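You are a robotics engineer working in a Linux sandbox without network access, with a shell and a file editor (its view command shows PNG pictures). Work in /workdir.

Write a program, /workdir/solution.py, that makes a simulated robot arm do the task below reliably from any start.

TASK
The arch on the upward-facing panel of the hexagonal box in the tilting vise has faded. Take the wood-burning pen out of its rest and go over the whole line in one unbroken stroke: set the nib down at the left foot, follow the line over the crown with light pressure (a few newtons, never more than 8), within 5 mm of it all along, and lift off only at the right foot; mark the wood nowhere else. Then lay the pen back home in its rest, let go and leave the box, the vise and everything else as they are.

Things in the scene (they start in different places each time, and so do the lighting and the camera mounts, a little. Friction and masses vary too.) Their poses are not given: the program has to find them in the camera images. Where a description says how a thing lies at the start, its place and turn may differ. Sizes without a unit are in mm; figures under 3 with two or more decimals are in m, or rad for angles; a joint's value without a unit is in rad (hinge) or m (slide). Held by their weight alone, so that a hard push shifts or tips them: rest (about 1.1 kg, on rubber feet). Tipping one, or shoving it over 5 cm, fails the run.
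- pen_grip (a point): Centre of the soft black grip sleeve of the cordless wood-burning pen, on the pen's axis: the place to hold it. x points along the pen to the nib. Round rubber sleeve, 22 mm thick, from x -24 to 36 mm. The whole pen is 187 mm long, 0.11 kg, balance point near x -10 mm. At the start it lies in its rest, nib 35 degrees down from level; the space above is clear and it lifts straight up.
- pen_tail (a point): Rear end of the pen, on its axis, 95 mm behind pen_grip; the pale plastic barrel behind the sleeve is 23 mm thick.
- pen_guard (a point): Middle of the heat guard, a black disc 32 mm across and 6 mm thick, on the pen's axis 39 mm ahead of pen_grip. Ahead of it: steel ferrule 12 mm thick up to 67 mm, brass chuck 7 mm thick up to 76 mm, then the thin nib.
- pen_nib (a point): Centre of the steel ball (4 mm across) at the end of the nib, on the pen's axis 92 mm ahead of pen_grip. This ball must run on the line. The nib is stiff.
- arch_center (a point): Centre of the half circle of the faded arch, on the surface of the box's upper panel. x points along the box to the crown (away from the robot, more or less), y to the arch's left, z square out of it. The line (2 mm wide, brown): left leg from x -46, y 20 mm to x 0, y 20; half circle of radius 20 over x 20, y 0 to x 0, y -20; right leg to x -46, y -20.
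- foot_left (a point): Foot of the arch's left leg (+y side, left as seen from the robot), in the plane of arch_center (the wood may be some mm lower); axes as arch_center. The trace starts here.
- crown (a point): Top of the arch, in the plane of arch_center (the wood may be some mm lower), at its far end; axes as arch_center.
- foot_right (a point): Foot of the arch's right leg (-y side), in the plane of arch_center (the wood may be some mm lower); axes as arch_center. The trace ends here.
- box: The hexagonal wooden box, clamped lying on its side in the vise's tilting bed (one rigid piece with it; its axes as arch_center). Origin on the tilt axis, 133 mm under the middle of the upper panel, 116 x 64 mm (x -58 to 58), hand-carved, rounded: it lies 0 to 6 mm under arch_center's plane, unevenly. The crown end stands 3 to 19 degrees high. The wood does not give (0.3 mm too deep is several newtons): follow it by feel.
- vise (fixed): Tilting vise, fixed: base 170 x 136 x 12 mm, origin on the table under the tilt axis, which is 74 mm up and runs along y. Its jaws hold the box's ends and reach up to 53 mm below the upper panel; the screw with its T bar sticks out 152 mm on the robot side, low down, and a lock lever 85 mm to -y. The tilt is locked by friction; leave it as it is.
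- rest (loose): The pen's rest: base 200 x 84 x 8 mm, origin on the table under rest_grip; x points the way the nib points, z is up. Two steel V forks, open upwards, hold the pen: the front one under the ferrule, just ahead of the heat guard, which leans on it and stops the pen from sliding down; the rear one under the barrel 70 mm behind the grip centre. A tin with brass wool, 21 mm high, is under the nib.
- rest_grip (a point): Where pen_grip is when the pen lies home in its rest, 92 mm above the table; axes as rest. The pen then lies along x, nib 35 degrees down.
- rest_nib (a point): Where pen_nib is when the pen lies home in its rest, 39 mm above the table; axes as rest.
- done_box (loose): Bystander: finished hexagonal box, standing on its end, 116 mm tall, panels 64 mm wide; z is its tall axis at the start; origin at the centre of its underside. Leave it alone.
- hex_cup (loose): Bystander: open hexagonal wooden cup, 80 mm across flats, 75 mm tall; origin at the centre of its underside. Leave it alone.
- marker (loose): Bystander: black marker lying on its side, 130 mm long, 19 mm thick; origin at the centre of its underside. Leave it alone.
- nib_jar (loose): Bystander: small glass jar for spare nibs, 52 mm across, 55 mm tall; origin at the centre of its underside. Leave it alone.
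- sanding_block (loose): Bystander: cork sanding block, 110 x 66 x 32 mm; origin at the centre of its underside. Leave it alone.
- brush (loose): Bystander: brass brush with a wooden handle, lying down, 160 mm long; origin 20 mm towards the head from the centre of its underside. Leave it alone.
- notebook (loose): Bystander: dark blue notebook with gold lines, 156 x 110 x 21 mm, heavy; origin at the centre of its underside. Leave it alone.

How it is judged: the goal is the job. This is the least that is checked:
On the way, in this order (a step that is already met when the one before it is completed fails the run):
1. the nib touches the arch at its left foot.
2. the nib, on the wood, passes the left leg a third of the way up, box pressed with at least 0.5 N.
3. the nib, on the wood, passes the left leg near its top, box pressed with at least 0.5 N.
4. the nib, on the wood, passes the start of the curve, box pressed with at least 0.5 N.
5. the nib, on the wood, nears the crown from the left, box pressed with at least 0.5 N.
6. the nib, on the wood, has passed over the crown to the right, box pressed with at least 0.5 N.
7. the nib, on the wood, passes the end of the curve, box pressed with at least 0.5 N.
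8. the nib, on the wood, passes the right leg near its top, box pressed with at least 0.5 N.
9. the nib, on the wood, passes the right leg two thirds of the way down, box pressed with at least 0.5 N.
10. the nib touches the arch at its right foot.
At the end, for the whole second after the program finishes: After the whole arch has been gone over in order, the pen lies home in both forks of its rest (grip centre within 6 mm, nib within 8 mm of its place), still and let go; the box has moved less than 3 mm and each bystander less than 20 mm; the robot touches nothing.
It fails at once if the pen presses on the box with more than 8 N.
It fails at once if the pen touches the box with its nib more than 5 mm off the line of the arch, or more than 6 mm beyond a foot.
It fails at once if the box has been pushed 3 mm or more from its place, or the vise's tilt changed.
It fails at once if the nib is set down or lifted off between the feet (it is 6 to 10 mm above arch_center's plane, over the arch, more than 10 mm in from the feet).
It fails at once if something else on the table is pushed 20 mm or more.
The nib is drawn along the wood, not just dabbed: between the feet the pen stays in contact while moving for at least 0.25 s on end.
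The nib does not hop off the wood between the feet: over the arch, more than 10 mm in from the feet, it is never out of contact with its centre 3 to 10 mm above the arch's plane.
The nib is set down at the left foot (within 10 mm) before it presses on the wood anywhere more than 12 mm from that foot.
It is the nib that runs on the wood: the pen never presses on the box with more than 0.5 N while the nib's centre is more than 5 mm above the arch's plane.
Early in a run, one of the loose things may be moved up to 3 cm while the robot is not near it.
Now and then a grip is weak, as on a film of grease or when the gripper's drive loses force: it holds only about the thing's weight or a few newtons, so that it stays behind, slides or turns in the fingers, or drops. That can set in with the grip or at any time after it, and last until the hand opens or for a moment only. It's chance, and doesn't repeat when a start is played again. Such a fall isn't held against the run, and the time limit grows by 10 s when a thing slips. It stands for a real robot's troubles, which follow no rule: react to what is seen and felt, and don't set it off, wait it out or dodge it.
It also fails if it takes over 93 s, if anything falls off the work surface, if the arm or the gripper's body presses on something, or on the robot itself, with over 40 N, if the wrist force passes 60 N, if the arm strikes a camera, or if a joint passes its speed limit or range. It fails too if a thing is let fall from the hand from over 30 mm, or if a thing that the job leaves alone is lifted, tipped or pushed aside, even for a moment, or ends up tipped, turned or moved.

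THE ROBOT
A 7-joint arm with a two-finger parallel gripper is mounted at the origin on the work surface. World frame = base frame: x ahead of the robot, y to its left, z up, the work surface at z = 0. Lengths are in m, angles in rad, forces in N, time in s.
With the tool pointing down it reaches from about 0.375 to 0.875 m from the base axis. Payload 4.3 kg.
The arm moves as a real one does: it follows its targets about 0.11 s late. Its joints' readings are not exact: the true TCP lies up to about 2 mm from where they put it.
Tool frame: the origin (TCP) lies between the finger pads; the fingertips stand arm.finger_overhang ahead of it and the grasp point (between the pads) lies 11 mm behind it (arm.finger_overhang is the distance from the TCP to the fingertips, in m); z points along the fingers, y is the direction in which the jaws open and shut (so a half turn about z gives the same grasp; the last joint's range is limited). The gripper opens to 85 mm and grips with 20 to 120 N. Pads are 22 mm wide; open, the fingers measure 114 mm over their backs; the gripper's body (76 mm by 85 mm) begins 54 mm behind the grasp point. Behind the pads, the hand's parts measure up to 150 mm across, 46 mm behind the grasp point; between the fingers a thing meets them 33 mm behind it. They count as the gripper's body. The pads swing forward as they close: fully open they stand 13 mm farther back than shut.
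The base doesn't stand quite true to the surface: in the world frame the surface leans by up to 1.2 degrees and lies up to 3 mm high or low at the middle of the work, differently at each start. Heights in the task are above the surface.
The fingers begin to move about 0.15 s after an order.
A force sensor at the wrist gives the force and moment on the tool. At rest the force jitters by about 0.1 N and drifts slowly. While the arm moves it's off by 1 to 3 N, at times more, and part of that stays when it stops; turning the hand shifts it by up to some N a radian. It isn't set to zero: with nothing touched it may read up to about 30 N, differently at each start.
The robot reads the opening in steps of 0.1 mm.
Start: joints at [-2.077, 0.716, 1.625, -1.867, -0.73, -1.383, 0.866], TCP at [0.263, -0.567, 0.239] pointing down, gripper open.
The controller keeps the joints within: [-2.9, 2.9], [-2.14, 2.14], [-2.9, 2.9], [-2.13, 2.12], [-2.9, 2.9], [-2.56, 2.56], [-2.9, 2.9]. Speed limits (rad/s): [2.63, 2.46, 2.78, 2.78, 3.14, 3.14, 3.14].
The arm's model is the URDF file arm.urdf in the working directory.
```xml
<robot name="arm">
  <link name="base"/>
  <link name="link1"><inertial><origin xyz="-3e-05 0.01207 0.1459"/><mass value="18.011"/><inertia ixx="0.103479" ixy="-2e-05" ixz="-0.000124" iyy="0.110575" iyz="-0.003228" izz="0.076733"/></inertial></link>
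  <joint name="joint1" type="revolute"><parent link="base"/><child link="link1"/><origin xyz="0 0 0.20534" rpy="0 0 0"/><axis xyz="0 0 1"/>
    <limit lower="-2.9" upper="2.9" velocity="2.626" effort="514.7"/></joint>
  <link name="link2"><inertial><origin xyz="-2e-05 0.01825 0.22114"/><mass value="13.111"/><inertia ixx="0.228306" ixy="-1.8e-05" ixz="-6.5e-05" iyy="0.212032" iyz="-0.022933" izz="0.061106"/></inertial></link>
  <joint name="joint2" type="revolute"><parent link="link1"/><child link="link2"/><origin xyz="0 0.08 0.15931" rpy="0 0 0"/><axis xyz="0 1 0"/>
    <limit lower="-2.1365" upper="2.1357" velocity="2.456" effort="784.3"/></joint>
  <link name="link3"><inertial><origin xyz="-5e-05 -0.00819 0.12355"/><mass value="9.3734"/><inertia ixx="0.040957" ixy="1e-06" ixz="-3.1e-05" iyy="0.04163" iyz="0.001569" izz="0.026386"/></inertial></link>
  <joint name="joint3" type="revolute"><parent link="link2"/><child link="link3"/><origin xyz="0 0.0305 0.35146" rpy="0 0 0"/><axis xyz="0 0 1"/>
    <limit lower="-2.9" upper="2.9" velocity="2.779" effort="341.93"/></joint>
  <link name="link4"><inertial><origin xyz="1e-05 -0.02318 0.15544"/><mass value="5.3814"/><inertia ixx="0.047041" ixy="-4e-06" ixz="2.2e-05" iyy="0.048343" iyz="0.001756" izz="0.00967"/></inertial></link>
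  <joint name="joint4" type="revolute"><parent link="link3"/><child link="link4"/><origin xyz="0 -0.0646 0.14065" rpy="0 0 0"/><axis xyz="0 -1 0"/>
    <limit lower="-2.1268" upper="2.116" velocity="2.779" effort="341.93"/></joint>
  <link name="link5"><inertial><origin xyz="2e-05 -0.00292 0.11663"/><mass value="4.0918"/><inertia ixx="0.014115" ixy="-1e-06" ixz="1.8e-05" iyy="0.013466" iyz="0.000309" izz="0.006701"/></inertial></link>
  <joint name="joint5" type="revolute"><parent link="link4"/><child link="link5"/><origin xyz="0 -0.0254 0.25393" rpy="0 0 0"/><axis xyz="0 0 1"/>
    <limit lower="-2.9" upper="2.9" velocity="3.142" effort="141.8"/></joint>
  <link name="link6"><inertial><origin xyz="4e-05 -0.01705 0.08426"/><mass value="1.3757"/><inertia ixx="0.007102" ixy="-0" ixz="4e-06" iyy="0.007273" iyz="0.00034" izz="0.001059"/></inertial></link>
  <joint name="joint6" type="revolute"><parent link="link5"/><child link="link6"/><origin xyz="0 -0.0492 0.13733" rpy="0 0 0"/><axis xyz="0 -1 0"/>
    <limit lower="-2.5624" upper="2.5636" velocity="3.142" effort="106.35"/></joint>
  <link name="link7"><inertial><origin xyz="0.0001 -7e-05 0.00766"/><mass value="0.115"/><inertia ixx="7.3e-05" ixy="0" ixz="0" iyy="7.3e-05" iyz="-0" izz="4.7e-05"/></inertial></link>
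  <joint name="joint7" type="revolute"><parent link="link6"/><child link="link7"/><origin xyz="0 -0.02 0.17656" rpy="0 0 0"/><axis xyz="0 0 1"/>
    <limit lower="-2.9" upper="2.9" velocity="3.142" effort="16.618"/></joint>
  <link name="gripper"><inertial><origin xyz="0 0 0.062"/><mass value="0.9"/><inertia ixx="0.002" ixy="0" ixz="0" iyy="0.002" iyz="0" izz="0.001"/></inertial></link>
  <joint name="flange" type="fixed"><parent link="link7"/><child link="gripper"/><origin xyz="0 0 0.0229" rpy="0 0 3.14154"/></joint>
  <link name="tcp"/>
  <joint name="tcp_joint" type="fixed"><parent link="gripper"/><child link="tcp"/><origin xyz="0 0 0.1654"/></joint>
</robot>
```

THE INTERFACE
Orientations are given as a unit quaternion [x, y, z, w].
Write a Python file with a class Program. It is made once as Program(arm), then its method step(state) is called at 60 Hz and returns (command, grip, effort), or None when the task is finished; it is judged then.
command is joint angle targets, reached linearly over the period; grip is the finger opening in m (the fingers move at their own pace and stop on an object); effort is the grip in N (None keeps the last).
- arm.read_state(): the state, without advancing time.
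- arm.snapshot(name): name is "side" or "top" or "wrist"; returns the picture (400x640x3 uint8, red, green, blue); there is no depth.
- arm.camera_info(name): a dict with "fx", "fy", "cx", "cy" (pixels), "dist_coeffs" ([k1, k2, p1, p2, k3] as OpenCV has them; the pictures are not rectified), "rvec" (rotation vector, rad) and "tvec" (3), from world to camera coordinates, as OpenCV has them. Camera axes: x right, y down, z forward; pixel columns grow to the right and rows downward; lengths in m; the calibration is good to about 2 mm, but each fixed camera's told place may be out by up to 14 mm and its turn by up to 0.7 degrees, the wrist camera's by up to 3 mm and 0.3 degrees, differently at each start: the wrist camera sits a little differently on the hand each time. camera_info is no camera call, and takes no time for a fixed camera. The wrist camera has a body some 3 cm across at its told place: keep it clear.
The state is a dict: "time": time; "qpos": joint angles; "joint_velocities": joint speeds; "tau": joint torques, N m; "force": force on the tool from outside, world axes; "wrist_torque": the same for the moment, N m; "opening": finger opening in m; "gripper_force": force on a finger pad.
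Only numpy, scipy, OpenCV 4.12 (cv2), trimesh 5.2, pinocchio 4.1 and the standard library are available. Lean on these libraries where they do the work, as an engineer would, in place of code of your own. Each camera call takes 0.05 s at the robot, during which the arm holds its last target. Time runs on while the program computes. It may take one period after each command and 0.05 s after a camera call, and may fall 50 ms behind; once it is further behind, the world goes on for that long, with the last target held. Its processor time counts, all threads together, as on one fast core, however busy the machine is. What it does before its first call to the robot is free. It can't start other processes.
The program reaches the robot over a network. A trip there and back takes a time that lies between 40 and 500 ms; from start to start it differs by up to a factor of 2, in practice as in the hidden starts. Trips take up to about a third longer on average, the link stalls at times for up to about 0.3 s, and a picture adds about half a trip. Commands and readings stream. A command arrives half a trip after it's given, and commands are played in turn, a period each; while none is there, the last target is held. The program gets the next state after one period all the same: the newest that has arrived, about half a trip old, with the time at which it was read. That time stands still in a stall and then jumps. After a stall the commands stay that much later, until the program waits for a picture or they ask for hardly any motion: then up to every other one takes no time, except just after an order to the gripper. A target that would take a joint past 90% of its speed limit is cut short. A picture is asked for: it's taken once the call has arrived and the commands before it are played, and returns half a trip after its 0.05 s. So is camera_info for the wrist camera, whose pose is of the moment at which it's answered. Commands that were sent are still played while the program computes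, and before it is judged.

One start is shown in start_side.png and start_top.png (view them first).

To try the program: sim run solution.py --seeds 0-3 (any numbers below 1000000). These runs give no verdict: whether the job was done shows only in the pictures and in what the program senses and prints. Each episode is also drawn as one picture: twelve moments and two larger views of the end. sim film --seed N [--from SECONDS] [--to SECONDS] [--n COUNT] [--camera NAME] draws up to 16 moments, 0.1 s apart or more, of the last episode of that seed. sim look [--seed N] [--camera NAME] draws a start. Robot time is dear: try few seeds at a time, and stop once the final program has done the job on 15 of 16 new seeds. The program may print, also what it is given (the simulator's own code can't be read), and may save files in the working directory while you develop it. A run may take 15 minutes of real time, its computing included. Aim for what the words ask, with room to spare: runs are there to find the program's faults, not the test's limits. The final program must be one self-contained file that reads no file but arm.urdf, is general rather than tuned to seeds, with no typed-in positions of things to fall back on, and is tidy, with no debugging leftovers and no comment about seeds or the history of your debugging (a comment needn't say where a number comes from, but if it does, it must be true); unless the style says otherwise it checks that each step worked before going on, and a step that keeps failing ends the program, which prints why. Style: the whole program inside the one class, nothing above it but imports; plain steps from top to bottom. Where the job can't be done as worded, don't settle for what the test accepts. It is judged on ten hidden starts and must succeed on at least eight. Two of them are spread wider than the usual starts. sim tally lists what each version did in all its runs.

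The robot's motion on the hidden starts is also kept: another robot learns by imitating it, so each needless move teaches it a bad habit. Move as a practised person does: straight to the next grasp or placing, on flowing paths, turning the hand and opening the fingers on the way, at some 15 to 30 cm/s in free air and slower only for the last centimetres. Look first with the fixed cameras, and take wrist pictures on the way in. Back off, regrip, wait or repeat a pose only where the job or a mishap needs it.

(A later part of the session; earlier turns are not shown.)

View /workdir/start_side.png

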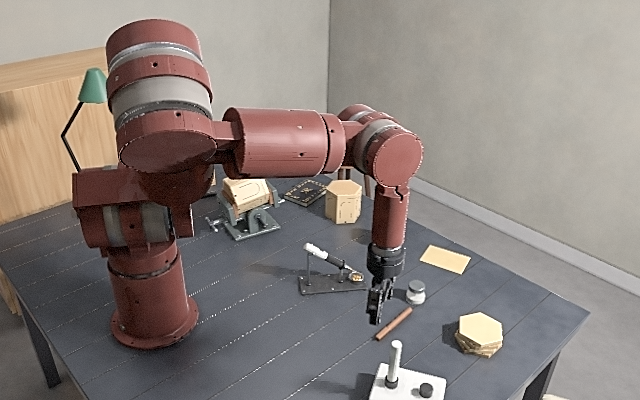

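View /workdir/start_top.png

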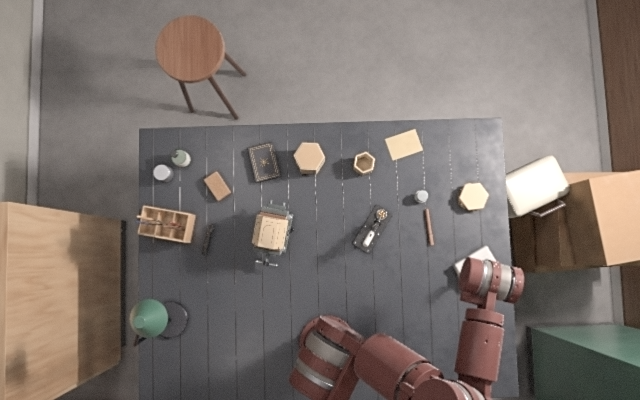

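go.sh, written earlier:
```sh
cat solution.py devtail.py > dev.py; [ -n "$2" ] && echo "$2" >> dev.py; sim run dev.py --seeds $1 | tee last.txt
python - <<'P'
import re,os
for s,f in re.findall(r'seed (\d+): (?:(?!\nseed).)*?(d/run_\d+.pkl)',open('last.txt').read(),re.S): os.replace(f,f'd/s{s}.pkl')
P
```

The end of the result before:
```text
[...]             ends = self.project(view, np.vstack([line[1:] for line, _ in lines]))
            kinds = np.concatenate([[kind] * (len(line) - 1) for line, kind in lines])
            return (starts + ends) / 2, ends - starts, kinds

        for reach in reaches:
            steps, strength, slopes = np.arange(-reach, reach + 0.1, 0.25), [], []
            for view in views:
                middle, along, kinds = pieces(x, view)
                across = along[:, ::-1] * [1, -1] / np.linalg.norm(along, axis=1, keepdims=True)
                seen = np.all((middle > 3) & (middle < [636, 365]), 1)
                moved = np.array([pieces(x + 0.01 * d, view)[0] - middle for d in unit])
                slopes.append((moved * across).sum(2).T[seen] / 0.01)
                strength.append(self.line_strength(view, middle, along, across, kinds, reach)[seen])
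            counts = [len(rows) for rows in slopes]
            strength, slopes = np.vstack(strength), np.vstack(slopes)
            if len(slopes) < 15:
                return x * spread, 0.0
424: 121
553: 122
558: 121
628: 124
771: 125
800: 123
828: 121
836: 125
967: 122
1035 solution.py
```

```bash
cd /workdir && sed -n 1,520p solution.py
```

```bash
cd /workdir && sed -n 520,800p solution.py
```

```bash
cd /workdir && sed -n 800,1050p solution.py; cat ed.py go.sh devtail.py
```

```text
import itertools

import cv2
import numpy as np
import pinocchio as pin
from scipy import ndimage
from scipy.interpolate import BSpline
from scipy.optimize import nnls


class Program:
    """Takes the wood-burning pen, traces the arch by feel and lays the pen back home.

    job() lists the steps. Steps that take time are generators which yield once per control period.
    Poses are 4x4 matrices; units are m, rad, N and s.
    """

    class Stop(Exception):
        """A step has failed for good."""

    class Loose(Exception):
        """The pen is still in the hand, but not held well enough to draw with."""

    class Lost(Exception):
        """The pen is neither in the hand nor known to be in its rest."""

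    DT = 1 / 60
    TRIES = 5

    # The hand.
    WIDE_OPEN = 0.085
    AJAR = 0.048
    EFFORT = 80
    LIGHT_EFFORT = 20
    DOWN = np.diag([1.0, -1.0, -1.0])
    TRAVEL_SPEED = 0.28
    CLOSE_SPEED = 0.12
    FINGER_ROW = 290  # below this row the wrist picture shows mostly the fingers
    ELBOW_SPEED = 1.0
    BRAKING = 1.5

    # The pen, in its own axes. Its round parts are (from x, to x, radius); a part without length is a rim.
    PEN_DIP = np.radians(35)
    HOLD_AT = -0.010
    NIB = np.array([0.092, 0, 0])
    BARREL = [(-0.088, -0.030, 0.0115)]
    COLLAR = [(-0.024, -0.024, 0.0115)]
    RIBS = [(x, x, 0.011) for x in (0.0031, 0.0102, 0.0172, 0.0243)]
    SLEEVE_AND_GUARD = [(0.010, 0.032, 0.0106), (0.0374, 0.0374, 0.0154), (0.038, 0.040, 0.0154),
                        (0.041, 0.041, 0.0154)]
    POINT = [(0.048, 0.065, 0.0059), (0.067, 0.067, 0.0045), (0.069, 0.075, 0.0034), (0.076, 0.076, 0.0028),
             (0.079, 0.088, 0.0012)]

    # The rest, in its own axes.
    TIN = np.array([0.0775, 0, 0.021])
    SCREWS = np.array([[x, y, 0.009] for x in (-0.001, -0.086) for y in (-0.032, 0.032)])

    # The arch and the stroke.
    LEG = 0.046
    RADIUS = 0.020
    LENGTH = 2 * LEG + np.pi * RADIUS
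    PRESSURE = 2.6
    GIVE = 0.00065  # m/N by which the nib yields, square to the pen, as the pen flexes in the pads
    STROKE_SPEED = 0.009
    JOINT_CREEP = 0.006  # least joint speed in the stroke, so that no joint sticks

    def __init__(self, arm):
        cv2.setNumThreads(1)
        self.arm = arm
        self.model = pin.buildModelFromUrdf("arm.urdf")
        self.data = self.model.createData()
        self.tcp = self.model.getFrameId("tcp")
        self.random = np.random.default_rng(0)
        self.pen_in_rest = self.pose([0, 0, 0.092], self.turn(0, self.PEN_DIP))
        self.pen_on_table = self.pose([0, 0, 0.0147], self.turn(0, np.radians(-2)))
        self.grip, self.effort = self.WIDE_OPEN, self.EFFORT
        self.holding = False
        self.traced = False
        self.steps = self.job()

    def step(self, state):
        self.state = state
        if self.pads_press():
            self.last_pressed = state["time"]
        try:
            next(self.steps)
        except StopIteration:
            return None
        except self.Stop as reason:
            print(f"Stopped: {reason}.")
            return None
        return self.q, self.grip, self.effort

    # ---------------------------------------------------------------- the job

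    def job(self):
        self.survey()
        yield from self.approach_rest()
        for _ in range(self.TRIES):
            try:
                if self.pen is None:
                    yield from self.find_pen()
                if not self.pen_is_home():
                    yield from self.take_pen()
                    yield from self.lay_pen_home()
                if not self.traced:
                    yield from self.take_pen()
                    yield from self.burn_arch()
                    yield from self.lay_pen_home()
            except self.Lost as reason:
                print(f"At {self.state['time']:.1f} s {reason}; looking for it.")
                self.pen = None
                continue
            if self.traced:
                print("Done: the arch is traced and the pen is home.")
                return
        raise self.Stop(f"the pen could not be kept hold of in {self.TRIES} tries")

    def survey(self):
        """Finds the rest and the box roughly, from above."""
        self.q = np.array(self.state["qpos"])
        self.wrist_info = self.arm.camera_info("wrist")
        self.mount = np.linalg.inv(self.hand(self.q)) @ self.camera_pose(self.wrist_info)
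        self.top = self.look("top")
        self.box = self.spot_box(self.top)
        self.rest_guesses = self.spot_pens(self.top, self.pen_in_rest, self.loaded_rest_score, np.radians(100))

    def approach_rest(self):
        """Comes down over the pen, measuring it from afar and again from close by."""
        for guess in self.rest_guesses:
            over = guess @ self.pose([0.005, 0, 0.28], self.DOWN)
            yield from self.travel([self.raised(self.between(self.hand(self.q), over, 0.4), 0.06), over])
            far = self.look("wrist")
            if self.measure_rest(far, guess, loaded=True):
                break
        else:
            raise self.Stop("the pen and its rest were not found")
        yield from self.travel([self.backed_off(self.writing_grasp(self.rest @ self.pen_in_rest), 0.065)])
        near = self.look("wrist")
        self.calibrate_camera([far, near])
        if not self.measure_rest(near, self.rest, loaded=True):
            raise self.Stop("the pen and its rest could not be made out from close by")
        self.pen = self.rest @ self.pen_in_rest
        # The top camera misplaces the box by about as much as it did the rest.
        self.box[:2, 3] += (self.rest - guess)[:2, 3]

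    def take_pen(self):
        """Grips the sleeve at the balance point, and grips afresh if the fingers do not press."""
        home = self.taken_from_rest = self.pen_is_home()
        if home:
            short = (np.linalg.inv(self.rest @ self.pen_in_rest) @ self.pen)[0, 3]
            self.pen = self.rest @ self.pen_in_rest @ self.pose([short, 0, 0])
        grasp = self.writing_grasp(self.pen) if home else self.pickup_grasp(self.pen)
        self.grip = self.AJAR
        if not (yield from self.travel([self.backed_off(grasp, 0.035), grasp], self.CLOSE_SPEED if home else 0.05,
                                       halt=self.bump_sense())):
            raise self.Lost("the hand met something on the way to the pen")
        for _ in range(3):
            self.grip, self.effort = 0.0, self.EFFORT
            firm = yield from self.wait_for(self.pads_press, 1.0)
            if not 0.016 < self.state["opening"] < 0.026:
                raise self.Lost("the fingers missed the pen")
            if firm:
                self.holding = True
                self.gripped_as = self.pen_in_hand = np.linalg.inv(grasp) @ self.pen
                self.slip, self.askew = np.zeros(5), False
                return
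            yield from self.let_go()
        raise self.Stop("the gripper does not build up its force")

    def burn_arch(self):
        """One try at the stroke. A pen that works loose has to go back to its rest to be gripped afresh."""
        try:
            yield from self.approach_arch()
            self.plan_stroke()
            if (yield from self.touch_down()):
                yield from self.draw()
            yield from self.lift_off()
            if not self.traced:
                raise self.Loose("the pen gives way in the fingers")
        except self.Loose as reason:
            print(f"At {self.state['time']:.1f} s {reason}; taking it back to grip it afresh.")

    def approach_arch(self):
        """Carries the pen to just above the left foot, measuring arch and nib in the same pictures on the way."""
        start = self.hand(self.q)
        rough = self.arch_pose(self.box, np.radians(12))
        beside = 0.072 if start[1, 3] > self.box[1, 3] else -0.055
        way = [self.raised(start, 0.06), self.raised(start, 0.13)]
        for _ in range(3):
            self.choose_slant(rough)
            over = self.writing_pose(rough, [0.032 + 0.1 * (self.slant - self.PEN_DIP), beside, 0.08])
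            arrived = yield from self.travel(way + [self.gate(self.hand(self.q), over), over],
                                             halt=lambda: self.state["time"] > self.last_pressed + 0.3)
            whole = self.look("wrist")
            self.check_hold(whole)
            if not arrived:
                raise self.Loose("the grip failed on the way to the box")
            rough = self.spot_arch(whole)
            if self.measure_arch([whole], rough):
                break
            way, beside = [], 1.15 * beside
        else:
            raise self.Stop("the arch could not be made out")
        self.choose_slant(self.arch)
        hover = self.line(0) + [0, 0, 0.018]
        for _ in range(3):
            way = [self.writing_pose(self.arch, hover + [0, 0, 0.025]), self.writing_pose(self.arch, hover)]
            yield from self.travel(way, 0.18, halt=lambda: not self.pads_press())
            feet = self.look("wrist")
            self.check_hold(feet)
            if self.measure_arch([whole, feet], self.arch) and np.linalg.norm(self.nib_at(self.q) - hover) < 0.006:
                return
        raise self.Loose("the nib could not be brought over the left foot")

    def choose_slant(self, arch):
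        """Holds the pen low, where it gives most, or as much steeper as keeps the wrist away from the base."""
        for slant in np.radians(np.arange(32, 48)):
            self.slant = slant
            if self.wrist_radius(self.writing_pose(arch, self.line(0))) > 0.34:
                break
        self.give = self.GIVE * np.cos(self.slant) ** 2

    def plan_stroke(self):
        """Chooses the way in which each joint is to turn throughout the stroke.

        A joint that reverses sticks and then jumps, which moves the nib by a millimetre or two. The ball nib
        leaves the hand free to turn a little, so the arch can be drawn without any joint reversing.
        """
        self.along, self.relief = 0.0, []
        self.attitude = self.hand(self.q)[:3, :3]
        path = [self.line(0) + [0, 0, height] for height in (0.018, 0.006, 0.003)]
        path += [self.line(s) for s in np.linspace(0, self.LENGTH, 11)]
        period = self.LENGTH / 10 / self.STROKE_SPEED
        velocities = np.diff(path, axis=0) / period

        def rehearse(senses, velocities):
            q, total = self.q, 0.0
            for velocity in velocities:
                rates, strain = self.one_way_rates(q, velocity, senses)
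                q, total = q + period * rates, total + strain ** 2
            return total + np.maximum(np.abs(q) - self.model.upperPositionLimit + 0.15, 0).sum()

        choices = np.array(list(itertools.product((-1.0, 1.0), repeat=7)))
        promising = sorted(choices, key=lambda senses: rehearse(senses, velocities[1:2]))[:24]
        self.senses = min(promising, key=lambda senses: rehearse(senses, velocities))

    def touch_down(self):
        """Sets the nib on the left foot, measuring the pen anew if it may have slipped. Tells whether it is down."""
        for lowest in (-0.005, -0.009, -0.009):
            touched, slipped = yield from self.lower_nib(lowest)
            if touched and not slipped and self.felt_wood() < 0.004:
                return True
            if not self.remeasure_pen() or not self.pads_press():
                return False
            if touched:
                return True
        return False

    def lower_nib(self, lowest):
        """Lowers the nib, zeroing the force on the way. Tells whether it touched and whether the pads slackened."""
        height, slackened = self.nib_at(self.q)[2], False
        self.no_force = self.state["force"]
        forces = [self.no_force] * 16
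        while height > lowest and not (slackened and self.pads_press()):
            height -= np.clip(2 * (height - 0.003), 0.0025, 0.015) * self.DT
            yield from self.steer(self.line(0) + [0, 0, height])
            slackened = slackened or not self.pads_press()
            forces.append(self.state["force"])
            self.no_force = np.mean(forces[-60:-15], 0)
            if (np.mean(forces[-3:], 0) - self.no_force) @ self.arch[:3, 2] > (0.7 if height < 0.004 else 1.5):
                return True, slackened
        return False, slackened

    def remeasure_pen(self):
        """Measures the pen where it stands, allowing for its flexing under load. Tells whether it was seen."""
        seen = self.measure_held_pen(self.look("wrist"), slipped=True)
        self.pen_in_hand = self.pen_in_hand @ self.pose([0, 0, -self.give * self.pressure() / np.cos(self.slant)])
        return seen

    def draw(self):
        """Draws on to the right foot. After a slip it measures the pen anew, without lifting it, and carries on."""
        gave_way = 0
        for _ in range(6):
            firm = yield from self.follow_line()
            if firm and self.along >= self.LENGTH:
                self.traced = True
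                return
            print(f"At {self.state['time']:.1f} s the pen slipped, {1000 * self.along:.0f} mm along the line.")
            gave_way = 0 if firm else gave_way + 1
            if not self.remeasure_pen() or not self.pads_press() or gave_way == 2:
                break
        yield from self.slide_to_foot()

    def follow_line(self):
        """Follows the line by feel up to its end or a slip. Tells whether the nib then presses on the wood."""
        wood = self.felt_wood()
        expected = min(wood, self.relief[-1][1]) if self.relief else wood
        flex = self.give * self.PRESSURE
        speed, slipped = 0.0, False
        give_up_at = self.state["time"] + 45
        while self.state["time"] < give_up_at:
            pressure = self.pressure()
            wood += 0.25 * (self.felt_wood() - wood)
            # The wood falls away only gently: if the hand sinks faster, the pen is turning in the fingers.
            expected -= (0.25 * speed + 0.0002) * self.DT
            if pressure > 0.7:
                expected = max(expected, wood)
            sunk = max(expected - wood, 0)
            slipped = slipped or sunk > 0.0015 or not self.pads_press()
            # As the pen turns, the nib moves forward as well as up.
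            aim = self.line(self.along) + [-np.tan(self.slant) * (flex + sunk), 0, wood - flex]
            self.relief.append((self.along, expected))
            lead = np.linalg.norm((aim - self.nib_at(self.state["qpos"]))[:2])
            if sunk > 0.0035:
                return False
            if pressure > 0.6 * self.PRESSURE and (slipped or self.along >= self.LENGTH and lead < 0.002):
                return True
            # Slow down while the pressure is off, or the readings lag far behind.
            pace = min(np.interp(pressure, [0.7, 1.9, 3.4, 5.0], [0, 1, 1, 0]), np.interp(lead, [0.003, 0.005], [1, 0]))
            speed += np.clip(pace * self.STROKE_SPEED - speed, -0.05 * self.DT, 0.012 * self.DT)
            self.along = min(self.along + speed * self.DT, self.LENGTH)
            yield from self.steer(aim)
        return False

    def slide_to_foot(self):
        """Leads a loose pen along the line, at the heights felt so far, to the nearer foot, where it may be lifted."""
        end = 0.0 if self.along < self.LENGTH / 2 else self.LENGTH
        way = np.linspace(self.along, end, 1 + int(abs(end - self.along) / self.STROKE_SPEED / self.DT))
        heights = np.interp(np.minimum(way, self.LENGTH - way), *np.transpose(self.relief)) - 0.02 * abs(way - way[0])
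        wood = self.felt_wood()
        for s, height in zip(way, heights - heights[0] + self.nib_at(self.q)[2]):
            wood += 0.25 * (self.felt_wood() - wood)
            yield from self.steer(self.line(s) + [0, 0, max(height, wood - self.give * self.PRESSURE)])

    def lift_off(self):
        start = self.nib_at(self.q)
        for share in np.linspace(0, 1, 24):
            yield from self.steer(start + [0, 0, 0.004 * share ** 2])

    def lay_pen_home(self):
        """Carries the pen to its rest, measures both, lays it in the forks, lets go and checks how it lies."""
        yield from self.put_down_if_askew()
        start = self.hand(self.q)
        over = self.pose(self.rest[:3, :3] @ [0.012, 0, 0.075]) @ self.laying_pose()
        way = [over]
        if np.linalg.norm((over - start)[:2, 3]) > 0.03:
            up = self.way_up(start)
            way = up + [self.gate(over, up[-1]), self.raised(over, 0.07), over]
        yield from self.travel(way)
        for _ in range(3):
            view = self.look("wrist")
            if not self.measure_rest(view, self.rest, loaded=False):
                print("The rest is hard to make out behind the pen; going by where it was last measured.")
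            self.measure_held_pen(view)
            yield from self.put_down_if_askew()
            home, bumped, pressed = self.laying_pose(), self.bump_sense(), self.pads_press()
            if (yield from self.travel([self.raised(home, 0.05), self.raised(home, 0.03), home], self.CLOSE_SPEED,
                                       halt=lambda: bumped() or pressed and not self.pads_press())):
                break
            yield from self.travel([self.raised(self.hand(self.q), 0.02), self.raised(home, 0.07)])
        else:
            raise self.Stop("the pen does not go down into its forks")
        yield from self.let_go()
        clear = self.backed_off(self.writing_grasp(self.rest @ self.pen_in_rest), 0.08)
        yield from self.travel([self.backed_off(home, 0.05), clear])
        if not self.sees_pen_home(self.look("wrist")):
            raise self.Lost("the pen does not lie home in its rest")

    def put_down_if_askew(self):
        """A pen that has swung too far to go into its rest is laid on the table, trailing its tail, to be picked up."""
        if not self.askew:
            return
        low = self.raised(self.spot_clear_place(self.top), self.rest[2, 3] + 0.019) @ self.pose([0, 0, 0], self.DOWN)
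        behind = low @ self.pose([-0.08, 0, -0.09])
        yield from self.travel(self.way_up(self.hand(self.q)) + self.way_up(behind)[::-1] + [behind])
        self.effort = self.LIGHT_EFFORT
        yield from self.travel([low @ self.pose([-0.02, 0, -0.045]), low], 0.05, halt=self.bump_sense(20))
        raise self.Lost("the pen had swung round in the fingers and was put down")

    def find_pen(self):
        """Looks for the pen under the hand, then at the rest and where the top camera suspects it; ends above it."""
        yield from self.let_go()
        places = [self.hand(self.q)]
        for _ in range(5):
            x, y, _ = places.pop(0)[:3, 3]
            vantage = self.from_polar([np.clip(np.hypot(x, y), 0.36, 0.7), np.arctan2(y, x), 0.30, 0, 0, 0])
            yield from self.travel(self.way_up(self.hand(self.q)) + [vantage])
            far = self.look("wrist")
            pen = self.spot_stray_pen(far)
            if pen is not None:
                break
            if not places:
                places = [self.rest] + self.spot_pens(self.look("top"), self.pen_on_table, self.pen_score, np.pi)
                places.sort(key=lambda place: np.linalg.norm((place - vantage)[:2, 3]))
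        else:
            raise self.Stop("the pen is nowhere to be seen")
        at_rest = np.linalg.norm((pen - self.rest)[:2, 3]) < 0.02
        if not at_rest and np.all(np.abs((np.linalg.inv(self.box) @ pen)[:2, 3]) < [0.19, 0.14]):
            raise self.Stop("the pen has fallen too close to the vise to be picked up")
        over = self.raised(self.pickup_grasp(pen), 0.10)
        yield from self.travel(self.way_up(over)[::-1] + [over])
        near = self.look("wrist")
        if not (at_rest and self.sees_pen_home(near)):
            self.pen, found = self.fit_pen([far, near], pen, [0.006, 0.004, 0.012, 0.1, 0.03])
            if found < 0.4:
                raise self.Lost("the pen has moved again")

    def sees_pen_home(self, view):
        self.measure_rest(view, self.rest, loaded=False)
        self.pen, found = self.fit_pen([view], self.rest @ self.pen_in_rest, [0.003, 0.001, 0.001, 0.015, 0.015])
        return found > 0.5 and self.pen_is_home()

    # ---------------------------------------------------------------- feeling and checking

    def pads_press(self):
        return self.state["gripper_force"] > 0.7 * self.EFFORT

    def pen_is_gone(self):
        return self.holding and self.state["opening"] < 0.010

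    def pen_is_home(self):
        offset = np.linalg.inv(self.rest @ self.pen_in_rest) @ self.pen
        return np.linalg.norm(offset[:3, 3]) < 0.0045 and np.linalg.norm(self.apply(offset, self.NIB) - self.NIB) < 0.006

    def check_hold(self, view):
        if not self.measure_held_pen(view) or np.any(np.abs(self.slip[[0, 2, 3]]) > [0.012, 0.008, 0.25]):
            raise self.Loose("the pen has shifted far in the fingers")
        if not self.pads_press():
            raise self.Loose("the pen is held only weakly")

    def bump_sense(self, limit=10):
        """A test of whether the hand has run into something since now."""
        before = np.array(self.state["force"])
        return lambda: np.linalg.norm(self.state["force"] - before) > limit

    def pressure(self):
        return (self.state["force"] - self.no_force) @ self.arch[:3, 2]

    def felt_wood(self):
        """The height over the arch's plane at which the nib would just touch the wood."""
        return self.nib_at(self.state["qpos"])[2] + self.give * self.pressure()

    # ---------------------------------------------------------------- moving

    def wait_for(self, condition, seconds):
        """Holds still until the condition is met or the time is up; tells which."""
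        end = self.state["time"] + seconds
        while not condition() and self.state["time"] < end:
            yield
        return condition()

    def let_go(self):
        self.holding, self.grip = False, self.AJAR
        if not (yield from self.wait_for(lambda: self.state["opening"] > 0.028, 2.0)):
            raise self.Stop("the fingers do not open")

    def travel(self, poses, speed=TRAVEL_SPEED, halt=lambda: False):
        """One flowing move to the last pose, rounding off the others. Brakes on halt(); tells whether it arrived."""
        length, pose_at = self.route([self.hand(self.q)] + poses)
        swing = self.q[2] - self.elbow_for(pose_at(0))
        ramp = 0.45
        duration = max(length / speed, abs(self.q[2] - self.elbow_for(poses[-1])) / self.ELBOW_SPEED, 0.2) + ramp
        times = np.linspace(0, duration, 400)
        shares = np.cumsum(np.sin(np.pi / 2 * np.minimum(np.minimum(times, duration - times) / ramp, 1)) ** 2)
        time, pace = 0.0, 1.0
        while time < duration and pace > 0:
            if pace < 1 or halt() or self.pen_is_gone():
                pace -= self.BRAKING * self.DT / speed
            time += max(pace, 0) * self.DT
            share = np.interp(time, times, shares / shares[-1])
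            target = pose_at(share)
            goal = self.joints_for(target, self.elbow_for(target) + (1 - share) * swing)
            if goal is None:
                raise self.Stop("the way leads out of the arm's reach")
            periods = int(np.max(np.abs(goal - self.q) / (0.75 * self.model.velocityLimit * self.DT))) + 1
            for q in np.linspace(self.q, goal, periods + 1)[1:]:
                self.q = q
                yield
        yield from self.wait_for(self.has_caught_up, 1.0)
        if self.pen_is_gone():
            raise self.Lost("the pen has slipped out of the fingers")
        return pace == 1

    def route(self, poses):
        """A spline that swings around the arm's base: its length, and its pose for a share of that length."""
        points = np.array([self.to_polar(pose) for pose in poses])
        degree = min(2, len(points) - 1)
        curve = BSpline(np.r_[[0] * degree, np.linspace(0, 1, len(points) - degree + 1), [1] * degree], points, degree)
        marks = np.linspace(0, 1, 400)
        strides = np.diff(curve(marks) * [1, points[:, 0].mean(), 1, 0.15, 0.3, 0.3], axis=0)
        way = np.r_[0, np.cumsum(np.linalg.norm(strides, axis=1))]
        return way[-1], lambda share: self.from_polar(curve(np.interp(share * way[-1], way, marks)))

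    def has_caught_up(self):
        return np.abs(self.state["qpos"] - self.q).max() < 0.004 and np.abs(self.state["joint_velocities"]).max() < 0.04

    def steer(self, aim):
        """One period of moving the nib towards a point in the arch's axes, each joint turning its planned way."""
        if self.pen_is_gone():
            raise self.Lost("the pen has slipped out of the fingers")
        velocity = np.clip((aim - self.nib_at(self.q)) / self.DT, -0.02, 0.02)
        self.q = self.q + self.DT * self.one_way_rates(self.q, velocity, self.senses)[0]
        if np.any(np.abs(self.q) > self.model.upperPositionLimit - 0.01):
            raise self.Stop("a joint has reached the end of its range in the stroke")
        yield

    def one_way_rates(self, q, velocity, senses):
        """Joint speeds of the given signs that give the nib its velocity and turn the hand least, and their cost."""
        rotation, jacobian = self.hand(q)[:3, :3], self.jacobian(q)
        at_nib = jacobian[:3] - pin.skew(rotation @ self.apply(self.pen_in_hand, self.NIB)) @ jacobian[3:]
        rows = np.vstack([300 * at_nib, jacobian[3:], 0.25 * np.eye(7)]) * senses
        turn_back = 0.1 * pin.log3(self.attitude @ rotation.T)
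        wanted = np.concatenate([300 * self.arch[:3, :3] @ velocity, turn_back, np.zeros(7)])
        extra, strain = nnls(rows, wanted - rows.sum(1) * self.JOINT_CREEP)
        return senses * (self.JOINT_CREEP + extra), strain

    def joints_for(self, target, elbow):
        """Inverse kinematics with the third joint, which swings the elbow, given. None if out of reach."""
        q, free = self.q.copy(), [0, 1, 3, 4, 5, 6]
```

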